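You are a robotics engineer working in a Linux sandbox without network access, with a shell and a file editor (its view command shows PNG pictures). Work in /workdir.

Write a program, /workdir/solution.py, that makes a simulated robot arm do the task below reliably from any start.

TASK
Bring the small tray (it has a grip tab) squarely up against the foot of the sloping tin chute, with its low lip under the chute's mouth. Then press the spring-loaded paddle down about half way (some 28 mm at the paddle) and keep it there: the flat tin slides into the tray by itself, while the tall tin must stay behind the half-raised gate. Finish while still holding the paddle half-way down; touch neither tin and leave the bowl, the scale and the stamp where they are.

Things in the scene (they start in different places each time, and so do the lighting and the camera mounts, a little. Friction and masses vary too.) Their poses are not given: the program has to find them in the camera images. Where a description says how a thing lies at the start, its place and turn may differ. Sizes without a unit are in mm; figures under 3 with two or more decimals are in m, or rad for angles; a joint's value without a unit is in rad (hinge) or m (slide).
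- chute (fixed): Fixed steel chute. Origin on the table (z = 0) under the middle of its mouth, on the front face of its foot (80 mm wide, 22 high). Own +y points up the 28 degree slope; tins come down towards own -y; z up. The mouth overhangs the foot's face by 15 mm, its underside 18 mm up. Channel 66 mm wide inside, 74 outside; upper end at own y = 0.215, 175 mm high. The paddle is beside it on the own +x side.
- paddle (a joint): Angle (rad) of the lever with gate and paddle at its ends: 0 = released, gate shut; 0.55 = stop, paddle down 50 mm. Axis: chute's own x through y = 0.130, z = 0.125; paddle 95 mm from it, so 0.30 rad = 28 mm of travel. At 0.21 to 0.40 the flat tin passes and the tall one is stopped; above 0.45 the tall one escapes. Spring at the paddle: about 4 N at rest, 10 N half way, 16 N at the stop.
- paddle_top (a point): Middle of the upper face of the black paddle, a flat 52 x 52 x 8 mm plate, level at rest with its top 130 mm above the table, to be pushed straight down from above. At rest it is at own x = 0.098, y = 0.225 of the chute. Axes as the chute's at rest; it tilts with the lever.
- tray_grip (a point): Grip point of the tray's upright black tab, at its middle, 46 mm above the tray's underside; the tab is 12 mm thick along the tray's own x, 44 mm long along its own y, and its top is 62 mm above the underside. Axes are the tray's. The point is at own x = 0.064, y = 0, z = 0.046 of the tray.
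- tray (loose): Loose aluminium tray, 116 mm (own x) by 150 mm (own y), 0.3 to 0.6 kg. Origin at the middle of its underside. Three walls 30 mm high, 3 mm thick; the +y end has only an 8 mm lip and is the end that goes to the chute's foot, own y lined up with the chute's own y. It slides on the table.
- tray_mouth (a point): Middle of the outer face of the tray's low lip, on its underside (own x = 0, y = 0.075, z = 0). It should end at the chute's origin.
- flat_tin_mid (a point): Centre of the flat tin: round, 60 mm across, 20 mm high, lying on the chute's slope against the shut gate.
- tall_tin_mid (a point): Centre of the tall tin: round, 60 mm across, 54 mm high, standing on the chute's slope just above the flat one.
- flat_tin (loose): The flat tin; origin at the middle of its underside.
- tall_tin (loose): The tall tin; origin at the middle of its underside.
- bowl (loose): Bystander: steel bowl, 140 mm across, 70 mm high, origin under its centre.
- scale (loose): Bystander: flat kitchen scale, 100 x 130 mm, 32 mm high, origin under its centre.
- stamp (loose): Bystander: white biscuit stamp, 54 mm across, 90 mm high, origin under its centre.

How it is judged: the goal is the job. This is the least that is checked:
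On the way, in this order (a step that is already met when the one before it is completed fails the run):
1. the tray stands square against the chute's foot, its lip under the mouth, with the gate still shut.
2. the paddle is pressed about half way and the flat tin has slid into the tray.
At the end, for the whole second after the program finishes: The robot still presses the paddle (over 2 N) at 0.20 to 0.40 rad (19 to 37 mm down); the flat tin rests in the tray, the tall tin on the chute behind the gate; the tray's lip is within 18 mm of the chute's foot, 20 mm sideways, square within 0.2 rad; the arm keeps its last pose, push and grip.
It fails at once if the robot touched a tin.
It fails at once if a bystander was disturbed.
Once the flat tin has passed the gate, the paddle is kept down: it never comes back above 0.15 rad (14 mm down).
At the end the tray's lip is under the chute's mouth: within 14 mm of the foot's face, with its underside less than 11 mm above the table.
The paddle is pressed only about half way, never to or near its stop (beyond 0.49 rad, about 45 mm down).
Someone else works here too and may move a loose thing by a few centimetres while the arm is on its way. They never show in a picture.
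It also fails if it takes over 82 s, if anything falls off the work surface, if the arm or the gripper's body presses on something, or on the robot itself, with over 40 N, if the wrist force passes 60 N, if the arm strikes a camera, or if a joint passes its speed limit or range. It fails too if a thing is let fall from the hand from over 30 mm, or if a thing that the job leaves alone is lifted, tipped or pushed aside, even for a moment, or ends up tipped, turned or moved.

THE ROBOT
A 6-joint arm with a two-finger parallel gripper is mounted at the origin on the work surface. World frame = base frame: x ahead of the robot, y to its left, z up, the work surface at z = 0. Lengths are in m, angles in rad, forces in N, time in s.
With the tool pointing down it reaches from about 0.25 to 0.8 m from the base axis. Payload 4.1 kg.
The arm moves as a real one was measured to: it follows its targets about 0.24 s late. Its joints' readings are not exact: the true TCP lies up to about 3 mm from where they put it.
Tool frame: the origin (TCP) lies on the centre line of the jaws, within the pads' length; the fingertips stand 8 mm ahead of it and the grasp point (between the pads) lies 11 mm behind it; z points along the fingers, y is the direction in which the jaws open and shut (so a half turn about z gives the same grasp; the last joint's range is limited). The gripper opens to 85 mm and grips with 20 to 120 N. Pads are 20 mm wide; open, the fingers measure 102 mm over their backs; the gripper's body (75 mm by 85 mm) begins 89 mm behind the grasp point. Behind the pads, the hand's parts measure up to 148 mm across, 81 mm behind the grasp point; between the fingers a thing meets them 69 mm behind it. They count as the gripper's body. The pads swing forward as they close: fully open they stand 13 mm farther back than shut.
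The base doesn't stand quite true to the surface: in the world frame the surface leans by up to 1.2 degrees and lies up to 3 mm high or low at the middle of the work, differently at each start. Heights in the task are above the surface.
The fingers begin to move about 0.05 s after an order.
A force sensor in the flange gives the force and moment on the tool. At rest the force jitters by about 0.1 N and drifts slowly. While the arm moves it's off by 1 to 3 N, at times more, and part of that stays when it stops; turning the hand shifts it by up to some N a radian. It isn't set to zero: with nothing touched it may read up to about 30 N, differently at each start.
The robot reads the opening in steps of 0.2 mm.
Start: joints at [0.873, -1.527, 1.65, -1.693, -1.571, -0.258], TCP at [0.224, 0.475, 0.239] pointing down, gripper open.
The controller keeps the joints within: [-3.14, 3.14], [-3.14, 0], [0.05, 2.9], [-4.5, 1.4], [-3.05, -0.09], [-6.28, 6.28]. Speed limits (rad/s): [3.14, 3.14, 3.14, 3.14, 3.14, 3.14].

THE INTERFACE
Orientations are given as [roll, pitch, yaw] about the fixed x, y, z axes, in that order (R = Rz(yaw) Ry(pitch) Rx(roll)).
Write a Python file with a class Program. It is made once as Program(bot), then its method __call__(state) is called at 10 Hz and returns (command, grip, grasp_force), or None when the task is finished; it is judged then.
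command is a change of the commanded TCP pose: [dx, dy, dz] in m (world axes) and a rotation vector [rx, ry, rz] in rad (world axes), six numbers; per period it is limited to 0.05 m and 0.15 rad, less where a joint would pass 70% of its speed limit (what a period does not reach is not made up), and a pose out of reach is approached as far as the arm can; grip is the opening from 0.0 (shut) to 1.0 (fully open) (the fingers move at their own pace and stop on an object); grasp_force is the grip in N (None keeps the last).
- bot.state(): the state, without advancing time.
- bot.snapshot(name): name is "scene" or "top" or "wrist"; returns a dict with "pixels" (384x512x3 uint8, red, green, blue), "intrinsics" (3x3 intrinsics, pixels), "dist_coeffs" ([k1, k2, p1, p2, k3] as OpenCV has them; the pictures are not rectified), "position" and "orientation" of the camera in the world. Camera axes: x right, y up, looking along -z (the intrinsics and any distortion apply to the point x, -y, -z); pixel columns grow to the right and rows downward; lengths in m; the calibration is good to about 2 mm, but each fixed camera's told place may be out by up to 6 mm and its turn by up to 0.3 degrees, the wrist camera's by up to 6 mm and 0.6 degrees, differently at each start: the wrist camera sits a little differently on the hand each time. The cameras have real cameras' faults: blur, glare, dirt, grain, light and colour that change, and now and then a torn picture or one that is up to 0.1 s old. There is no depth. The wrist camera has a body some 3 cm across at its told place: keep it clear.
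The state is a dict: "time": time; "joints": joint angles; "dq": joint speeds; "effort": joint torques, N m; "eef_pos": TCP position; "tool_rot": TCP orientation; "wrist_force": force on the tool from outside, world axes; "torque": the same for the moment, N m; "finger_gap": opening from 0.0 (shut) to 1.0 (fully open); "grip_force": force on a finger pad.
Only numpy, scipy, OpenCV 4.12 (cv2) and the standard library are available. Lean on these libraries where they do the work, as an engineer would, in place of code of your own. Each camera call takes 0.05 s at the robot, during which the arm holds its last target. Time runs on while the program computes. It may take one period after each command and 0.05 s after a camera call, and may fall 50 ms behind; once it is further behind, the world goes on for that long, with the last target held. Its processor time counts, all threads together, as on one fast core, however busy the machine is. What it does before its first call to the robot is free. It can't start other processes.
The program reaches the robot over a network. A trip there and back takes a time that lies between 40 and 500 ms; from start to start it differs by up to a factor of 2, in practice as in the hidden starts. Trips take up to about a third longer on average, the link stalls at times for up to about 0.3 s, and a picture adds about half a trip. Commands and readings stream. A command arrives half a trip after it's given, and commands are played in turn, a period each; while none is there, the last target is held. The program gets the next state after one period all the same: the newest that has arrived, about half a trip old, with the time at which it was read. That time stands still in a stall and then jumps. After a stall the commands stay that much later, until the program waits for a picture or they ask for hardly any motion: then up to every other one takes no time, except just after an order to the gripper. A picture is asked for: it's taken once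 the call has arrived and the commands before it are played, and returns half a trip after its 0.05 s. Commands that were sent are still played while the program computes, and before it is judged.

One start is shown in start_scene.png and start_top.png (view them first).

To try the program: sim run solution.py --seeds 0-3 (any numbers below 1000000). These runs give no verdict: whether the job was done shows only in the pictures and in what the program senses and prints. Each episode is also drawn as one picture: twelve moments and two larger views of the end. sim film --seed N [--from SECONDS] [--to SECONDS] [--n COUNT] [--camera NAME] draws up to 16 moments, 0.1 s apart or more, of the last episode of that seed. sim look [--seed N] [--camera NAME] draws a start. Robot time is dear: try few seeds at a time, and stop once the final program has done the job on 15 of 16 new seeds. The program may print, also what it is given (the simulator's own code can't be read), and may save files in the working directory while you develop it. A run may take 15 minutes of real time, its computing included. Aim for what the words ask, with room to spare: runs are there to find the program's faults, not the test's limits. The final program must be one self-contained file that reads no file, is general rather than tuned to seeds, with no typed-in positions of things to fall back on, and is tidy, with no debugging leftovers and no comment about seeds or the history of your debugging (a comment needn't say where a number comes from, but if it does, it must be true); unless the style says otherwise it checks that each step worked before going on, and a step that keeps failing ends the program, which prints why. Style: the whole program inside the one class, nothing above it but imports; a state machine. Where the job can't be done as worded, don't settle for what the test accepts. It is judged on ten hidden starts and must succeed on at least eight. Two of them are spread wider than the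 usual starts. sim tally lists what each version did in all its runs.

View /workdir/start_scene.png

View /workdir/start_top.png

```bash
cd /workdir; ls -la; sim --help; sim run --help; sim look --help; sim film --help; nproc; python3 -V
```

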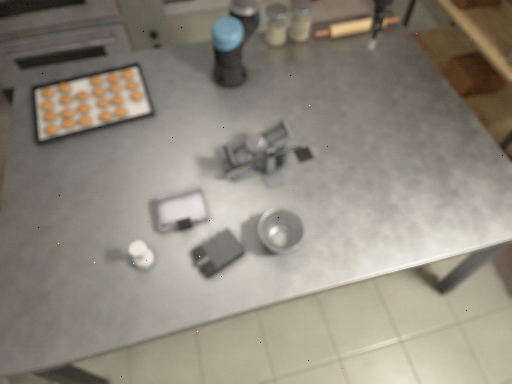

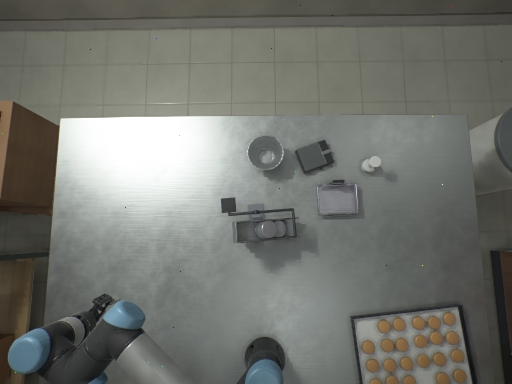

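```text
total 428
drwxr-xr-x  3 agent agent   4096 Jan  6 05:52 .
drwxr-xr-x 23 root  root    4096 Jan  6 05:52 ..
drwxr-xr-x  2 agent agent   4096 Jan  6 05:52 pics
-rw-r--r--  1 agent agent 246652 Jan  1  1970 start_scene.png
-rw-r--r--  1 agent agent 174276 Jan  1  1970 start_top.png
usage: sim [-h] {run,look,film,tally} ...

positional arguments:
  {run,look,film,tally}

options:
  -h, --help            show this help message and exit
usage: sim run [-h] [--seeds SEEDS] [--film] program

positional arguments:
  program

options:
  -h, --help     show this help message and exit
  --seeds SEEDS
  --film
usage: sim look [-h] [--seed SEED] [--camera CAMERA]

options:
  -h, --help       show this help message and exit
  --seed SEED
  --camera CAMERA
usage: sim film [-h] [--seed SEED] [--from START] [--to STOP] [--n N]
                [--camera CAMERA]

options:
  -h, --help       show this help message and exit
  --seed SEED
  --from START
  --to STOP
  --n N
  --camera CAMERA
4
Python 3.13.15
```

```bash
cd /workdir; for s in 0 1 2 3 4 5; do sim look --seed $s --camera top; done; sim look --seed 0 --camera wrist; sim look --seed 0; ls -la pics; sim tally; python3 -c "import matplotlib; print('mpl')"; python3 -c "import PIL"
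```

```text
picture: /workdir/pics/look_1.png
picture: /workdir/pics/look_2.png
picture: /workdir/pics/look_3.png
picture: /workdir/pics/look_4.png
picture: /workdir/pics/look_5.png
picture: /workdir/pics/look_6.png
picture: /workdir/pics/look_7.png
picture: /workdir/pics/look_8.png
total 1748
drwxr-xr-x 2 agent agent   4096 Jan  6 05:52 .
drwxr-xr-x 3 agent agent   4096 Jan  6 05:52 ..
-rw-r--r-- 1 agent agent 174268 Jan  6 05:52 look_1.png
-rw-r--r-- 1 agent agent 194367 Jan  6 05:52 look_2.png
-rw-r--r-- 1 agent agent 294453 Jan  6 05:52 look_3.png
-rw-r--r-- 1 agent agent 218505 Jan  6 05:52 look_4.png
-rw-r--r-- 1 agent agent 187174 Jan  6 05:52 look_5.png
-rw-r--r-- 1 agent agent 182913 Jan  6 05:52 look_6.png
-rw-r--r-- 1 agent agent 207502 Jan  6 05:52 look_7.png
-rw-r--r-- 1 agent agent 308147 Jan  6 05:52 look_8.png
no runs yet
Traceback (most recent call last):
  File "<string>", line 1, in <module>
    import matplotlib; print('mpl')
    ^^^^^^^^^^^^^^^^^
ModuleNotFoundError: No module named 'matplotlib'
```

```bash
cd /workdir; python3 -c "
import cv2,numpy as np
im=[cv2.imread(f'pics/look_{i}.png') for i in range(1,9)]
print([i.shape for i in im])
cv2.imwrite('m.png',np.vstack([np.hstack(im[:3]),np.hstack(im[3:6]),np.hstack([im[6],im[7],im[7]*0])]))
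cv2.imwrite('m2.png',cv2.resize(im[0][110:290,190:420],None,fx=5,fy=5,interpolation=cv2.INTER_CUBIC))
"
```

View /workdir/m.png

View /workdir/m2.png

```text
[(384, 512, 3), (384, 512, 3), (384, 512, 3), (384, 512, 3), (384, 512, 3), (384, 512, 3), (384, 512, 3), (384, 512, 3)]
```

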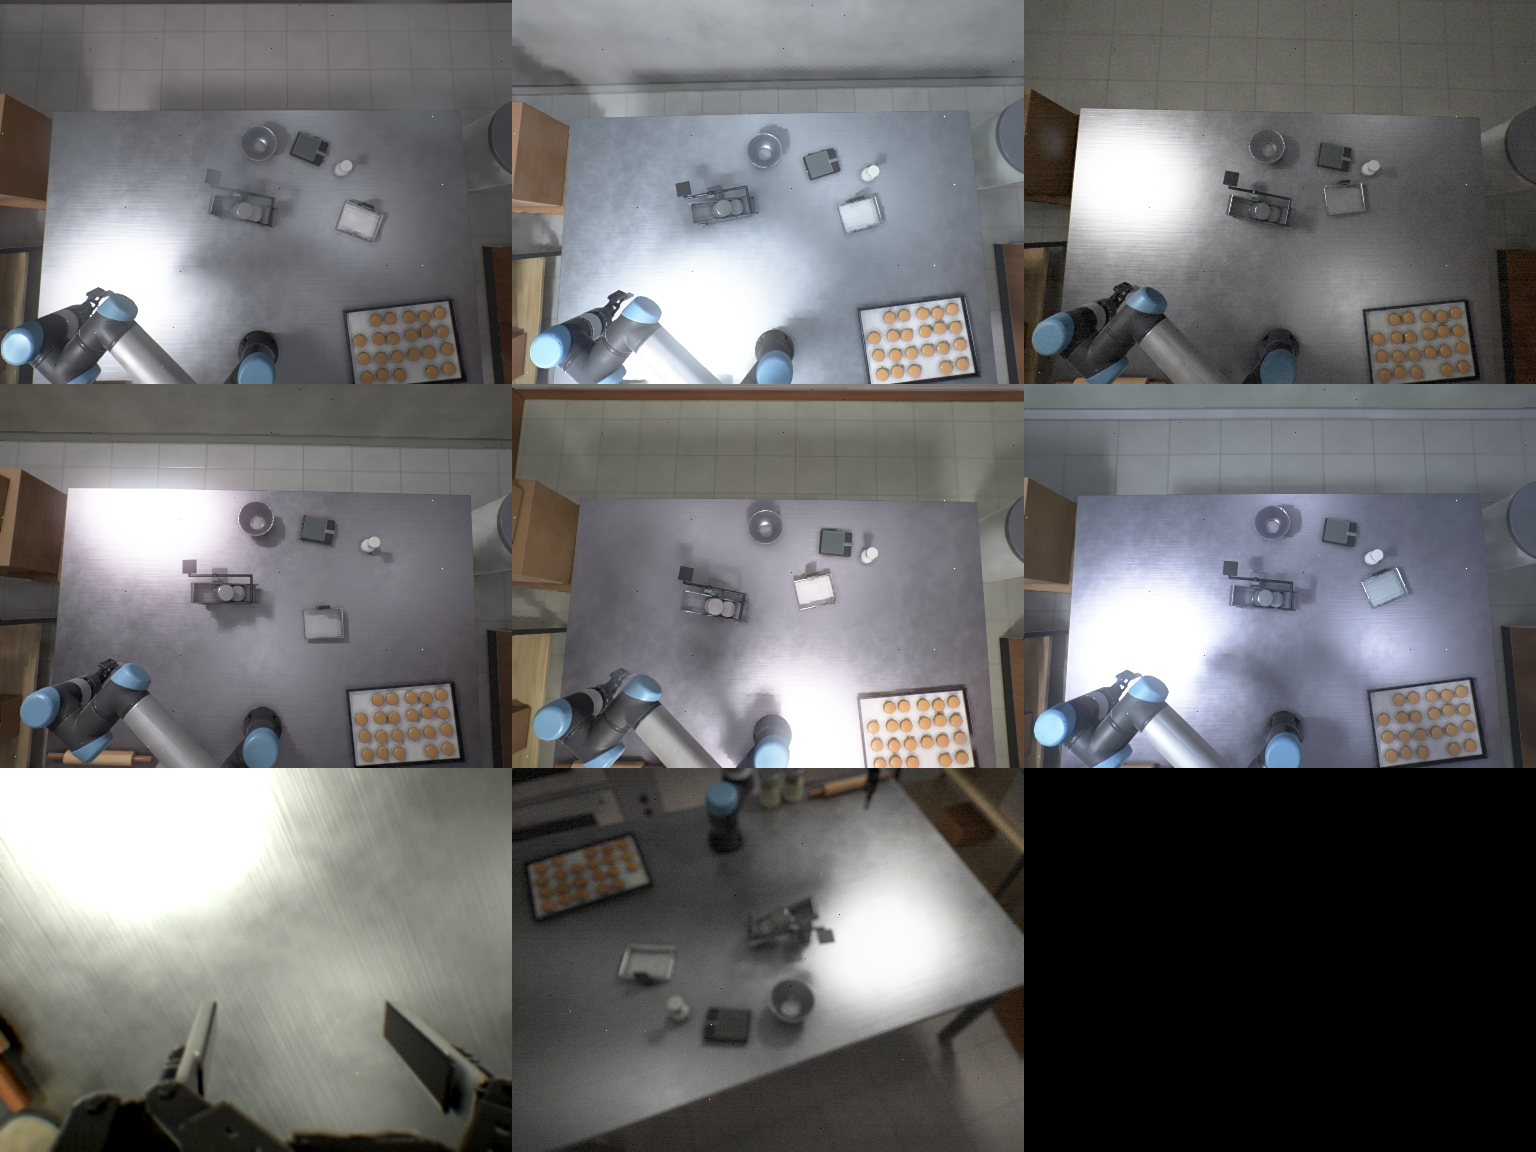

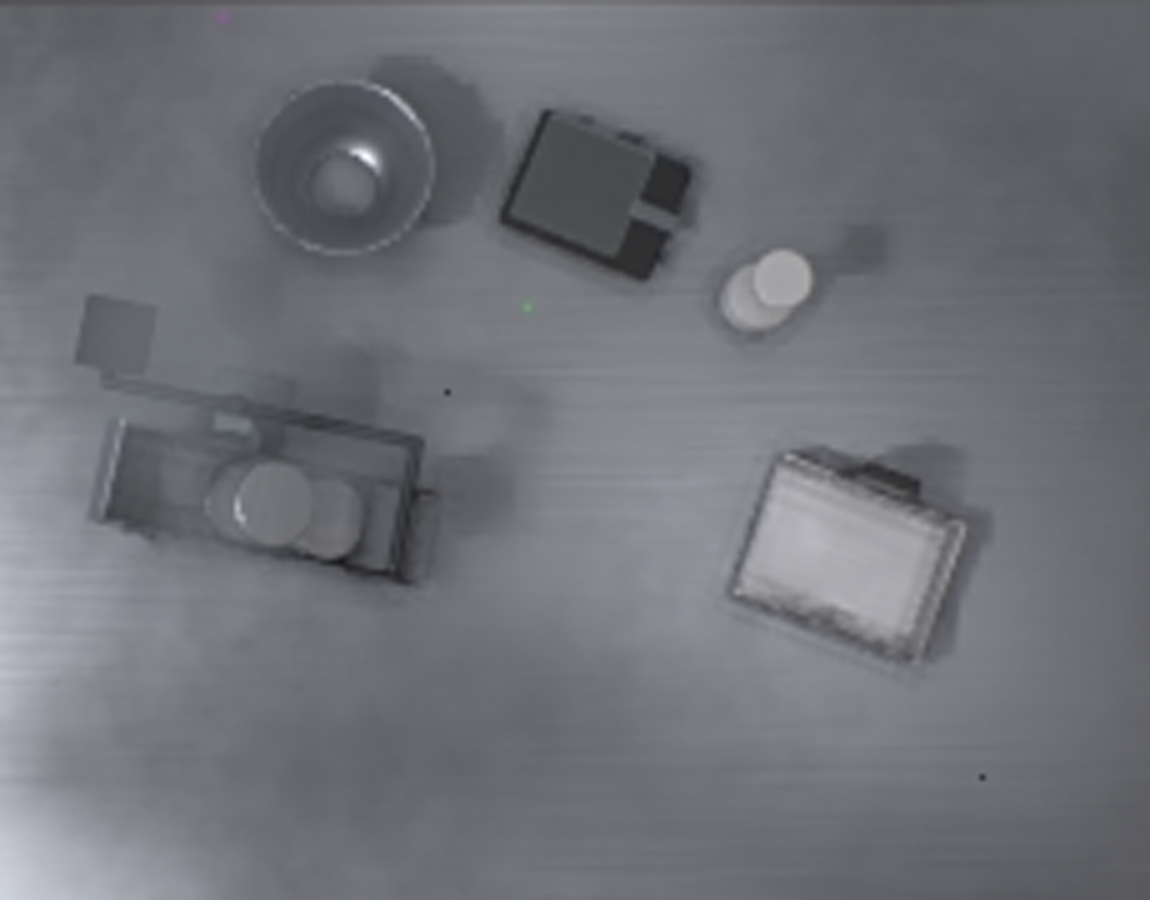

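```bash
cd /workdir; mkdir -p data; cat > probe.py <<'E'
import numpy as np, pickle, time, os
from scipy.spatial.transform import Rotation as R
class Program:
    def __init__(s,bot):
        s.bot=bot; s.g=s.run(); s.d=[]; s.tag=str(int(time.time()*10))
    def snap(s,n):
        p=s.bot.snapshot(n); p['name']=n; p['state']=s.bot.state(); s.d.append(p); return p
    def go(s,p,r):
        p0=s.p.copy(); r0=s.r; n=int(max(np.linalg.norm(p-p0)/0.025,(r*r0.inv()).magnitude()/0.08,4))+1
        rv=(r*r0.inv()).as_rotvec(); a=0
        for i in range(n):
            b=(1-np.cos(np.pi*(i+1)/n))/2
            yield np.r_[(p-p0)*(b-a),rv*(b-a)],1.0,None
            a=b
        s.p=p; s.r=r
        for i in range(8): yield np.zeros(6),1.0,None
    def run(s):
        st=s.st; print(st)
        s.p=np.array(st['eef_pos']); s.r=R.from_euler('xyz',st['tool_rot'])
        for n in ['top','scene','wrist']:
            p=s.snap(n); print({k:v for k,v in p.items() if k not in('pixels','state')}, p['state']['time'])
        rc=R.from_euler('xyz',p['orientation'])
        print('cam in tool',s.r.inv().apply(p['position']-s.p),(s.r.inv()*rc).as_matrix())
        yield from s.go(np.array([.3,.4,.35]),s.r)
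        for p,y in [([.5,.1,.35],0),([.5,-.1,.35],0),([.5,-.2,.3],-1.57),([.5,-.0,.3],-1.57)]:
            yield from s.go(np.array(p),R.from_euler('xyz',[np.pi,0,y]))
            print(s.st['time'],s.st['eef_pos'],s.st['tool_rot'],s.st['joints'],s.st['wrist_force'])
            s.snap('wrist')
        pickle.dump(s.d,open(f'/workdir/data/p{s.tag}.pkl','wb'))
    def __call__(s,st):
        s.st=st
        return next(s.g,None)
E
sim run probe.py --seeds 0; ls data
```

```text
seed 0: ran (13.28 s)
  peaks (forces smoothed over 0.04 s; joint_speed as a share of its limit): {'wrist_N': 1.14, 'joint_speed': 0.34}
  printed:
    {'time': 0.0, 'joints': array([ 0.872892, -1.527108,  1.649616, -1.6932  , -1.5708  , -0.25812 ]), 'dq': array([ 4.04777940e-04, -3.11375129e-04, -7.89090411e-04, -1.96362105e-04,
           -1.08153477e-03, -6.58124336e-06]), 'effort': array([-5.27053522e-02, -2.52328651e+01, -2.29116331e+01, -2.50624512e+00,
           -1.70473805e-02,  4.23105248e-03]), 'eef_pos': array([0.22351696, 0.47502196, 0.23915494]), 'tool_rot': array([-3.14156957e+00,  1.01808248e-04,  1.13101200e+00]), 'wrist_force': array([ 2.37484532,  4.22981443, -7.0635921 ]), 'torque': array([ 0.10037508, -0.13386464, -0.04511714]), 'grip_force': 0.0, 'finger_gap': 1.0007377049180328}
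    {'intrinsics': array([[312.56 ,   0.   , 259.212],
           [  0.   , 312.12 , 193.892],
           [  0.   ,   0.   ,   1.   ]]), 'dist_coeffs': array([-0.05513,  0.06234, -0.00062,  0.00087, -0.02063]), 'position': array([ 0.45763596, -0.01791429,  1.23650554]), 'orientation': array([ 0.11727007,  0.00911547, -1.57813517]), 'name': 'top'} 0.2083
    {'intrinsics': array([[381.6 ,   0.  , 261.5 ],
           [  0.  , 381.6 , 171.02],
           [  0.  ,   0.  ,   1.  ]]), 'dist_coeffs': array([ 0.16, -0.22,  0.  ,  0.  ,  0.  ]), 'position': array([ 1.21283894, -0.23054239,  1.13675333]), 'orientation': array([ 0.57904645, -0.01413902,  1.23400252]), 'name': 'scene'} 0.4833
    {'intrinsics': array([[363.264     ,   0.        , 249.97466667],
           [  0.        , 363.264     , 190.604     ],
           [  0.        ,   0.        ,   1.        ]]), 'dist_coeffs': array([0., 0., 0., 0., 0.]), 'position': array([0.23222796, 0.54893123, 0.41899084]), 'orientation': array([-2.38011423e-01, -2.24029170e-04, -4.39098467e-01]), 'name': 'wrist'} 0.7667
    cam in tool [ 0.07056667 -0.02358851 -0.17984254] [[ 6.85835782e-04  9.71832550e-01  2.35671433e-01]
     [ 9.99999734e-01 -6.08264789e-04 -4.01847936e-04]
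     [-2.47178270e-04  2.35671646e-01 -9.71832709e-01]]
    4.5583 [0.4998976  0.10017896 0.35000371] [ 3.14158874e+00 -3.41196656e-06  6.36000000e-04] [-0.068172 -1.559184  1.398912 -1.410528 -1.5708   -0.068808] [ 6.95098519  0.58786569 -7.47344701]
    6.5583 [ 0.50001762 -0.09975191  0.35000455] [-3.14159220e+00 -1.77420205e-05 -4.79999388e-05] [-0.462852 -1.559112  1.39884  -1.41054  -1.570788 -0.462804] [ 6.88416969  0.18114292 -7.30731598]
    9.6417 [ 0.50000431 -0.19996228  0.30001989] [ 3.14158634e+00 -1.48083021e-05 -1.56950400e+00] [-0.631908 -1.500612  1.465932 -1.53612  -1.570812  0.937596] [ 3.05681343 -7.18923131 -6.97834062]
    11.6167 [ 5.00020240e-01 -2.42557050e-04  3.00013641e-01] [-3.14156699e+00 -1.09885175e-05 -1.56997200e+00] [-0.271788 -1.5945    1.562208 -1.538532 -1.5708    1.298184] [ 2.45115199 -7.67986228 -7.35242196]
seed 0 drawn, picture: /workdir/pics/film_1_0.png
1 run
p17992147990.pkl
```

```bash
cd /workdir; python3 -c "
import cv2,numpy as np,pickle,glob
d=pickle.load(open(glob.glob('data/*.pkl')[0],'rb'))
im=[cv2.resize(p['pixels'][...,::-1],None,fx=1.75,fy=1.75,interpolation=cv2.INTER_CUBIC) for p in d[3:]]
cv2.imwrite('m.png',np.vstack([np.hstack(im[:2]),np.hstack(im[2:4])]))
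"
```

View /workdir/m.png

View /workdir/pics/film_1_0.png

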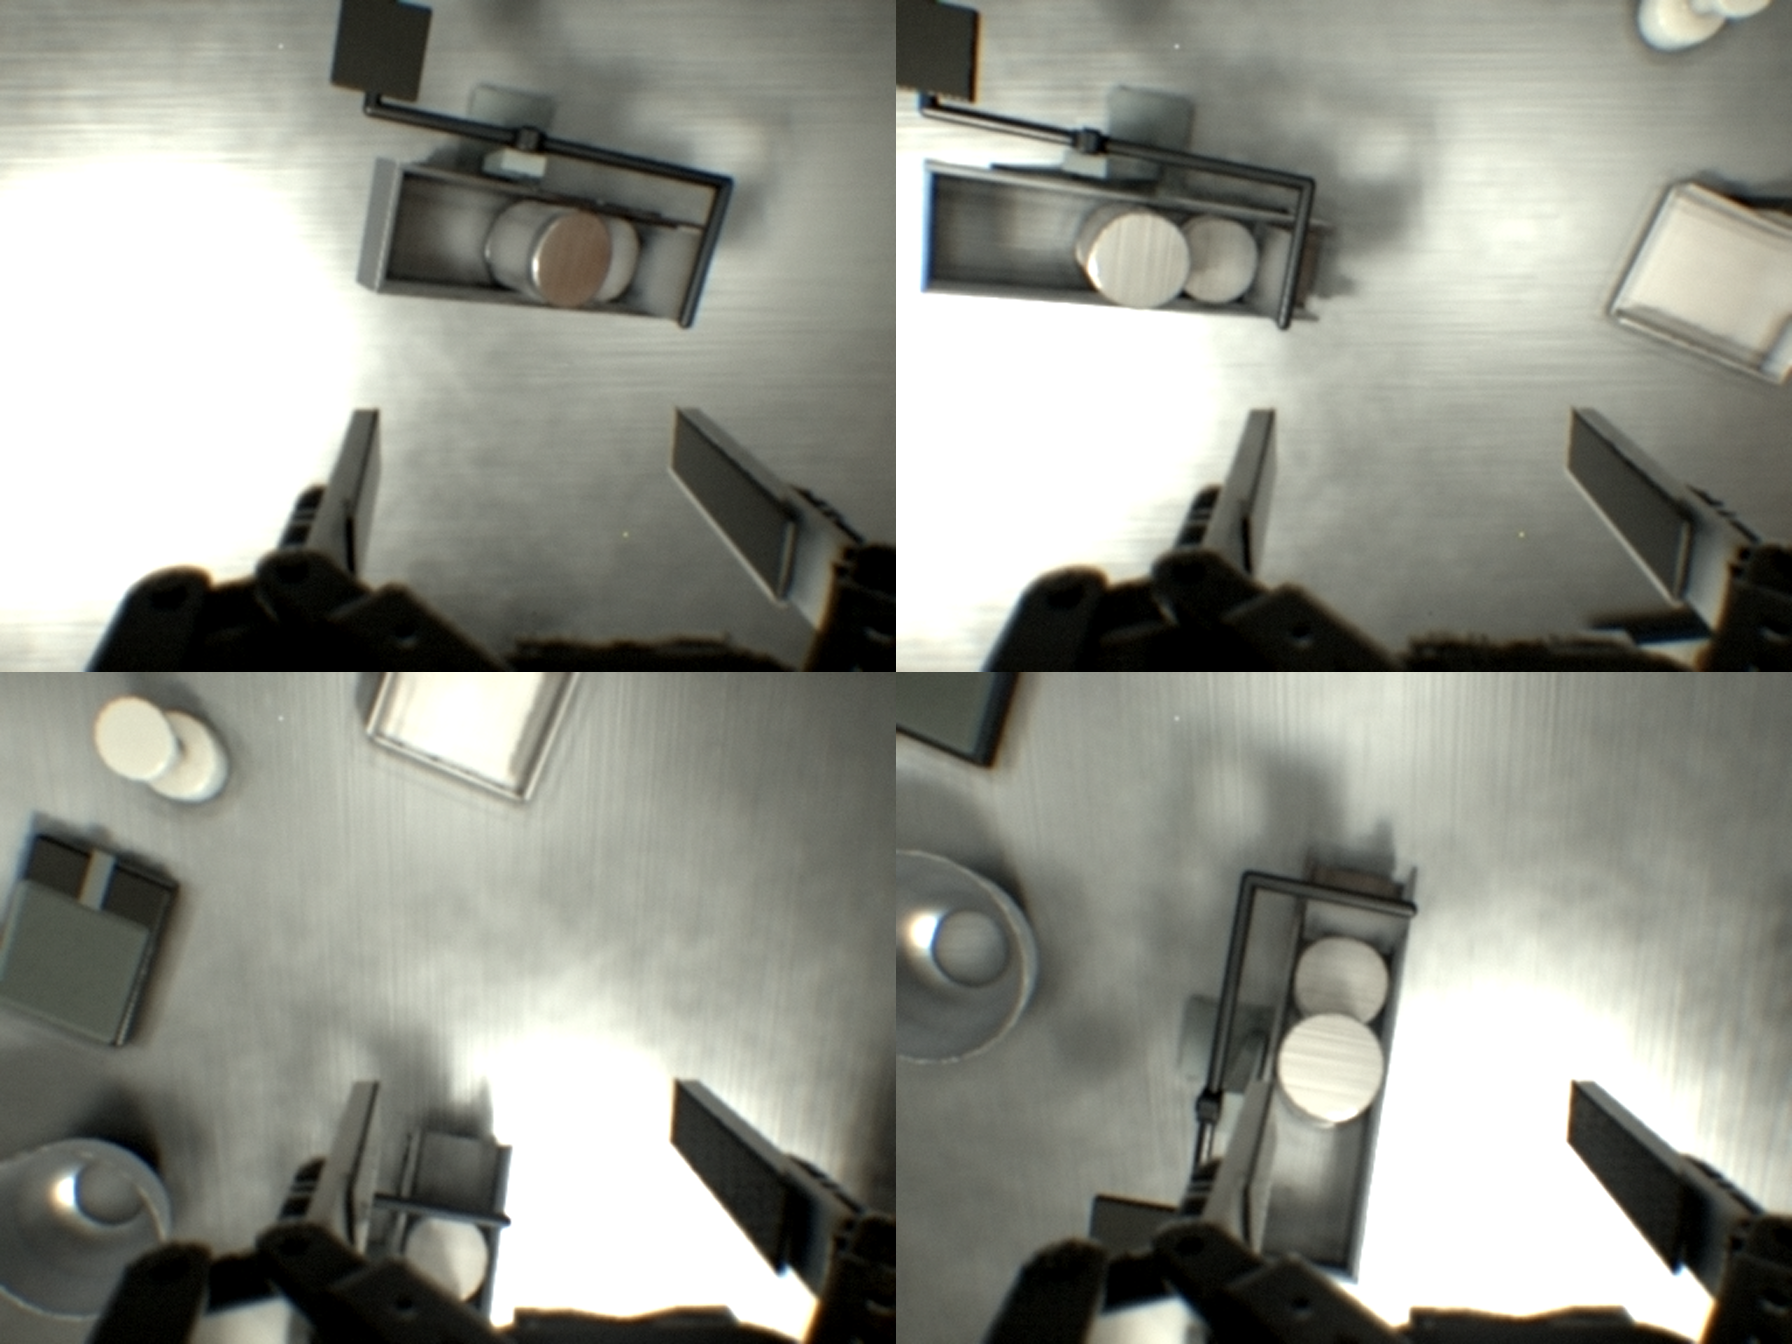

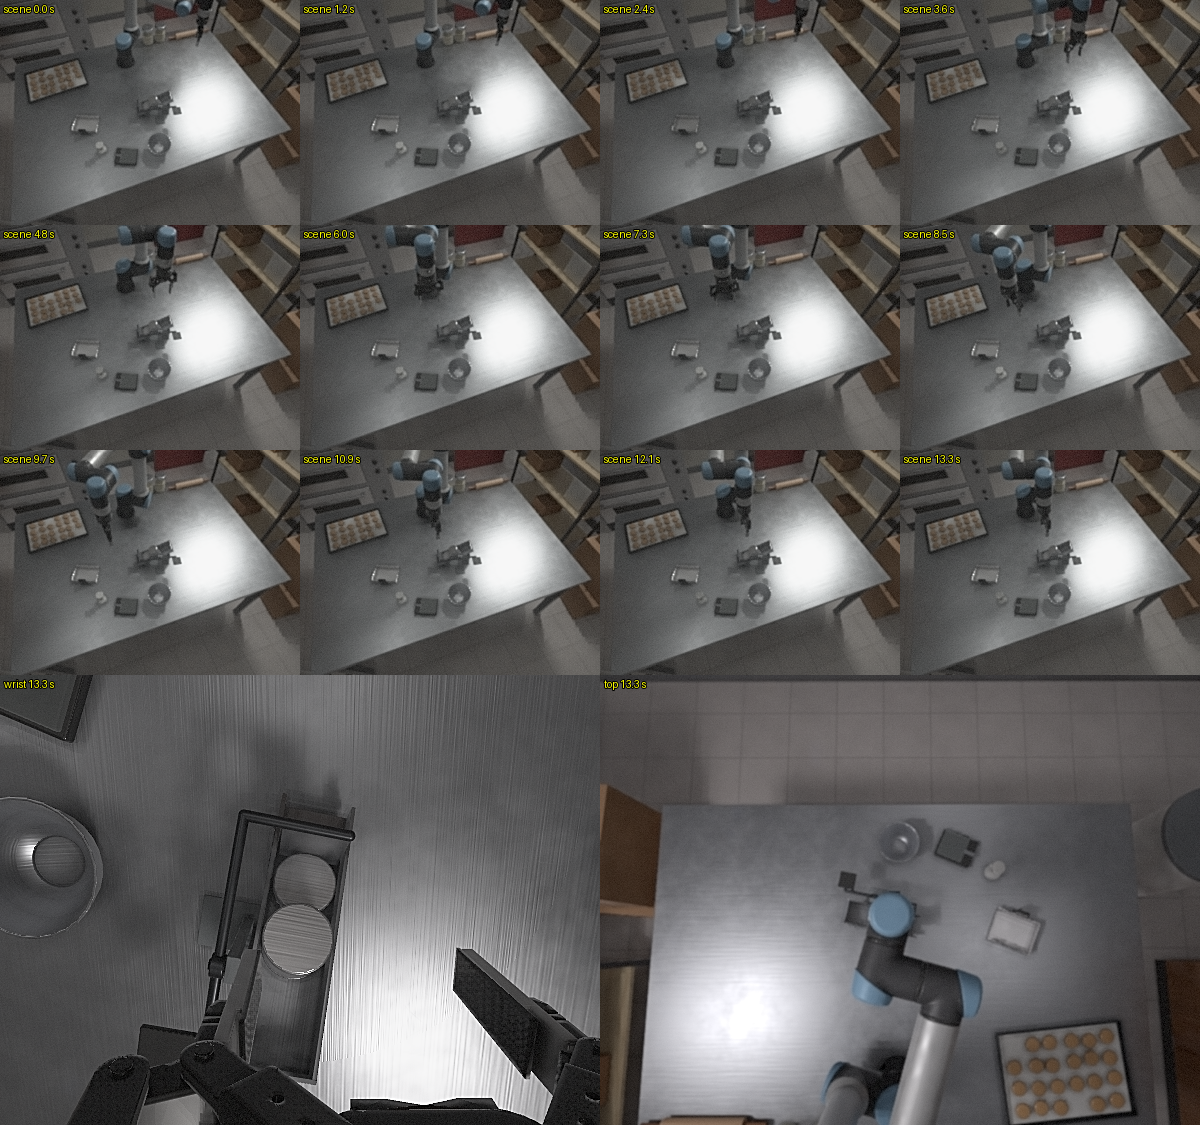

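```bash
cd /workdir; cat > u.py <<'E'
import cv2,numpy as np,pickle,glob
from scipy.spatial.transform import Rotation as R
def cam(p):
    return R.from_euler('xyz',p['orientation']).as_matrix()@np.diag([1,-1,-1]),np.array(p['position'])
def ray(p,uv):
    n=cv2.undistortPoints(np.array([[uv]],float),p['intrinsics'],p['dist_coeffs'])[0,0]
    M,c=cam(p); d=M@np.r_[n,1]; return c,d/np.linalg.norm(d)
def tri(obs):
    A=0;b=0
    for p,uv in obs:
        c,d=ray(p,uv); P=np.eye(3)-np.outer(d,d); A=A+P; b=b+P@c
    return np.linalg.solve(A,b)
def proj(p,X):
    M,c=cam(p); return cv2.projectPoints(np.asarray(X,float).reshape(-1,3),cv2.Rodrigues(M.T)[0],-M.T@c,p['intrinsics'],p['dist_coeffs'])[0][:,0]
E
python3 -c "
from u import *
d=pickle.load(open(glob.glob('data/*.pkl')[0],'rb'))
f=lambda u,v:((u%896+.5)/1.75-.5,(v%672+.5)/1.75-.5)
for n,a,b in [('padA',(417,101),(975,102)),('padB',(432,9),(980,11)),('hub',(528,139),(1090,141)),('corner',(725,183),(1308,185)),('barend',(685,322),(1285,324)),('lev0',(371,108),(928,108)),('top1',(378,291),(925,291)),('top2',(397,162),(927,161))]:
    print(n,tri([(d[3],f(*a)),(d[4],f(*b))]))
"
mkdir -p looks; for s in $(seq 0 47); do f=$(sim look --seed $s --camera top | cut -d' ' -f2); mv $f looks/top_$s.png; done; for s in $(seq 0 11); do f=$(sim look --seed $s --camera wrist | cut -d' ' -f2); mv $f looks/wrist_$s.png; done
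python3 -c "
import cv2,numpy as np
im=[cv2.imread(f'looks/top_{i}.png')[105:275,150:420] for i in range(48)]
cv2.imwrite('m.png',cv2.resize(np.vstack([np.hstack(im[i:i+6]) for i in range(0,48,6)]),None,fx=1.2,fy=1.2,interpolation=cv2.INTER_CUBIC))
im=[cv2.imread(f'looks/wrist_{i}.png') for i in range(12)]
cv2.imwrite('m2.png',np.vstack([np.hstack(im[i:i+3]) for i in range(0,12,3)]))
"; sim tally
```

View /workdir/m.png

View /workdir/m2.png

```text
padA [0.61546824 0.13592045 0.13190597]
padB [0.66524326 0.12698835 0.13109589]
hub [0.59365833 0.06961429 0.13258737]
corner [ 0.5679925  -0.05993112  0.11243146]
barend [ 0.47657266 -0.04352032  0.11075424]
lev0 [0.61160089 0.16303235 0.13385545]
top1 [0.50849956 0.15780723 0.16994238]
top2 [0.58016525 0.14590307 0.16988324]
version 1, probe.py: 1 runs, on seeds 0; peak wrist force 1 N, highest fall 0 mm, largest shift of a thing to be left alone 0 mm
The program as it stands hasn't run.
```

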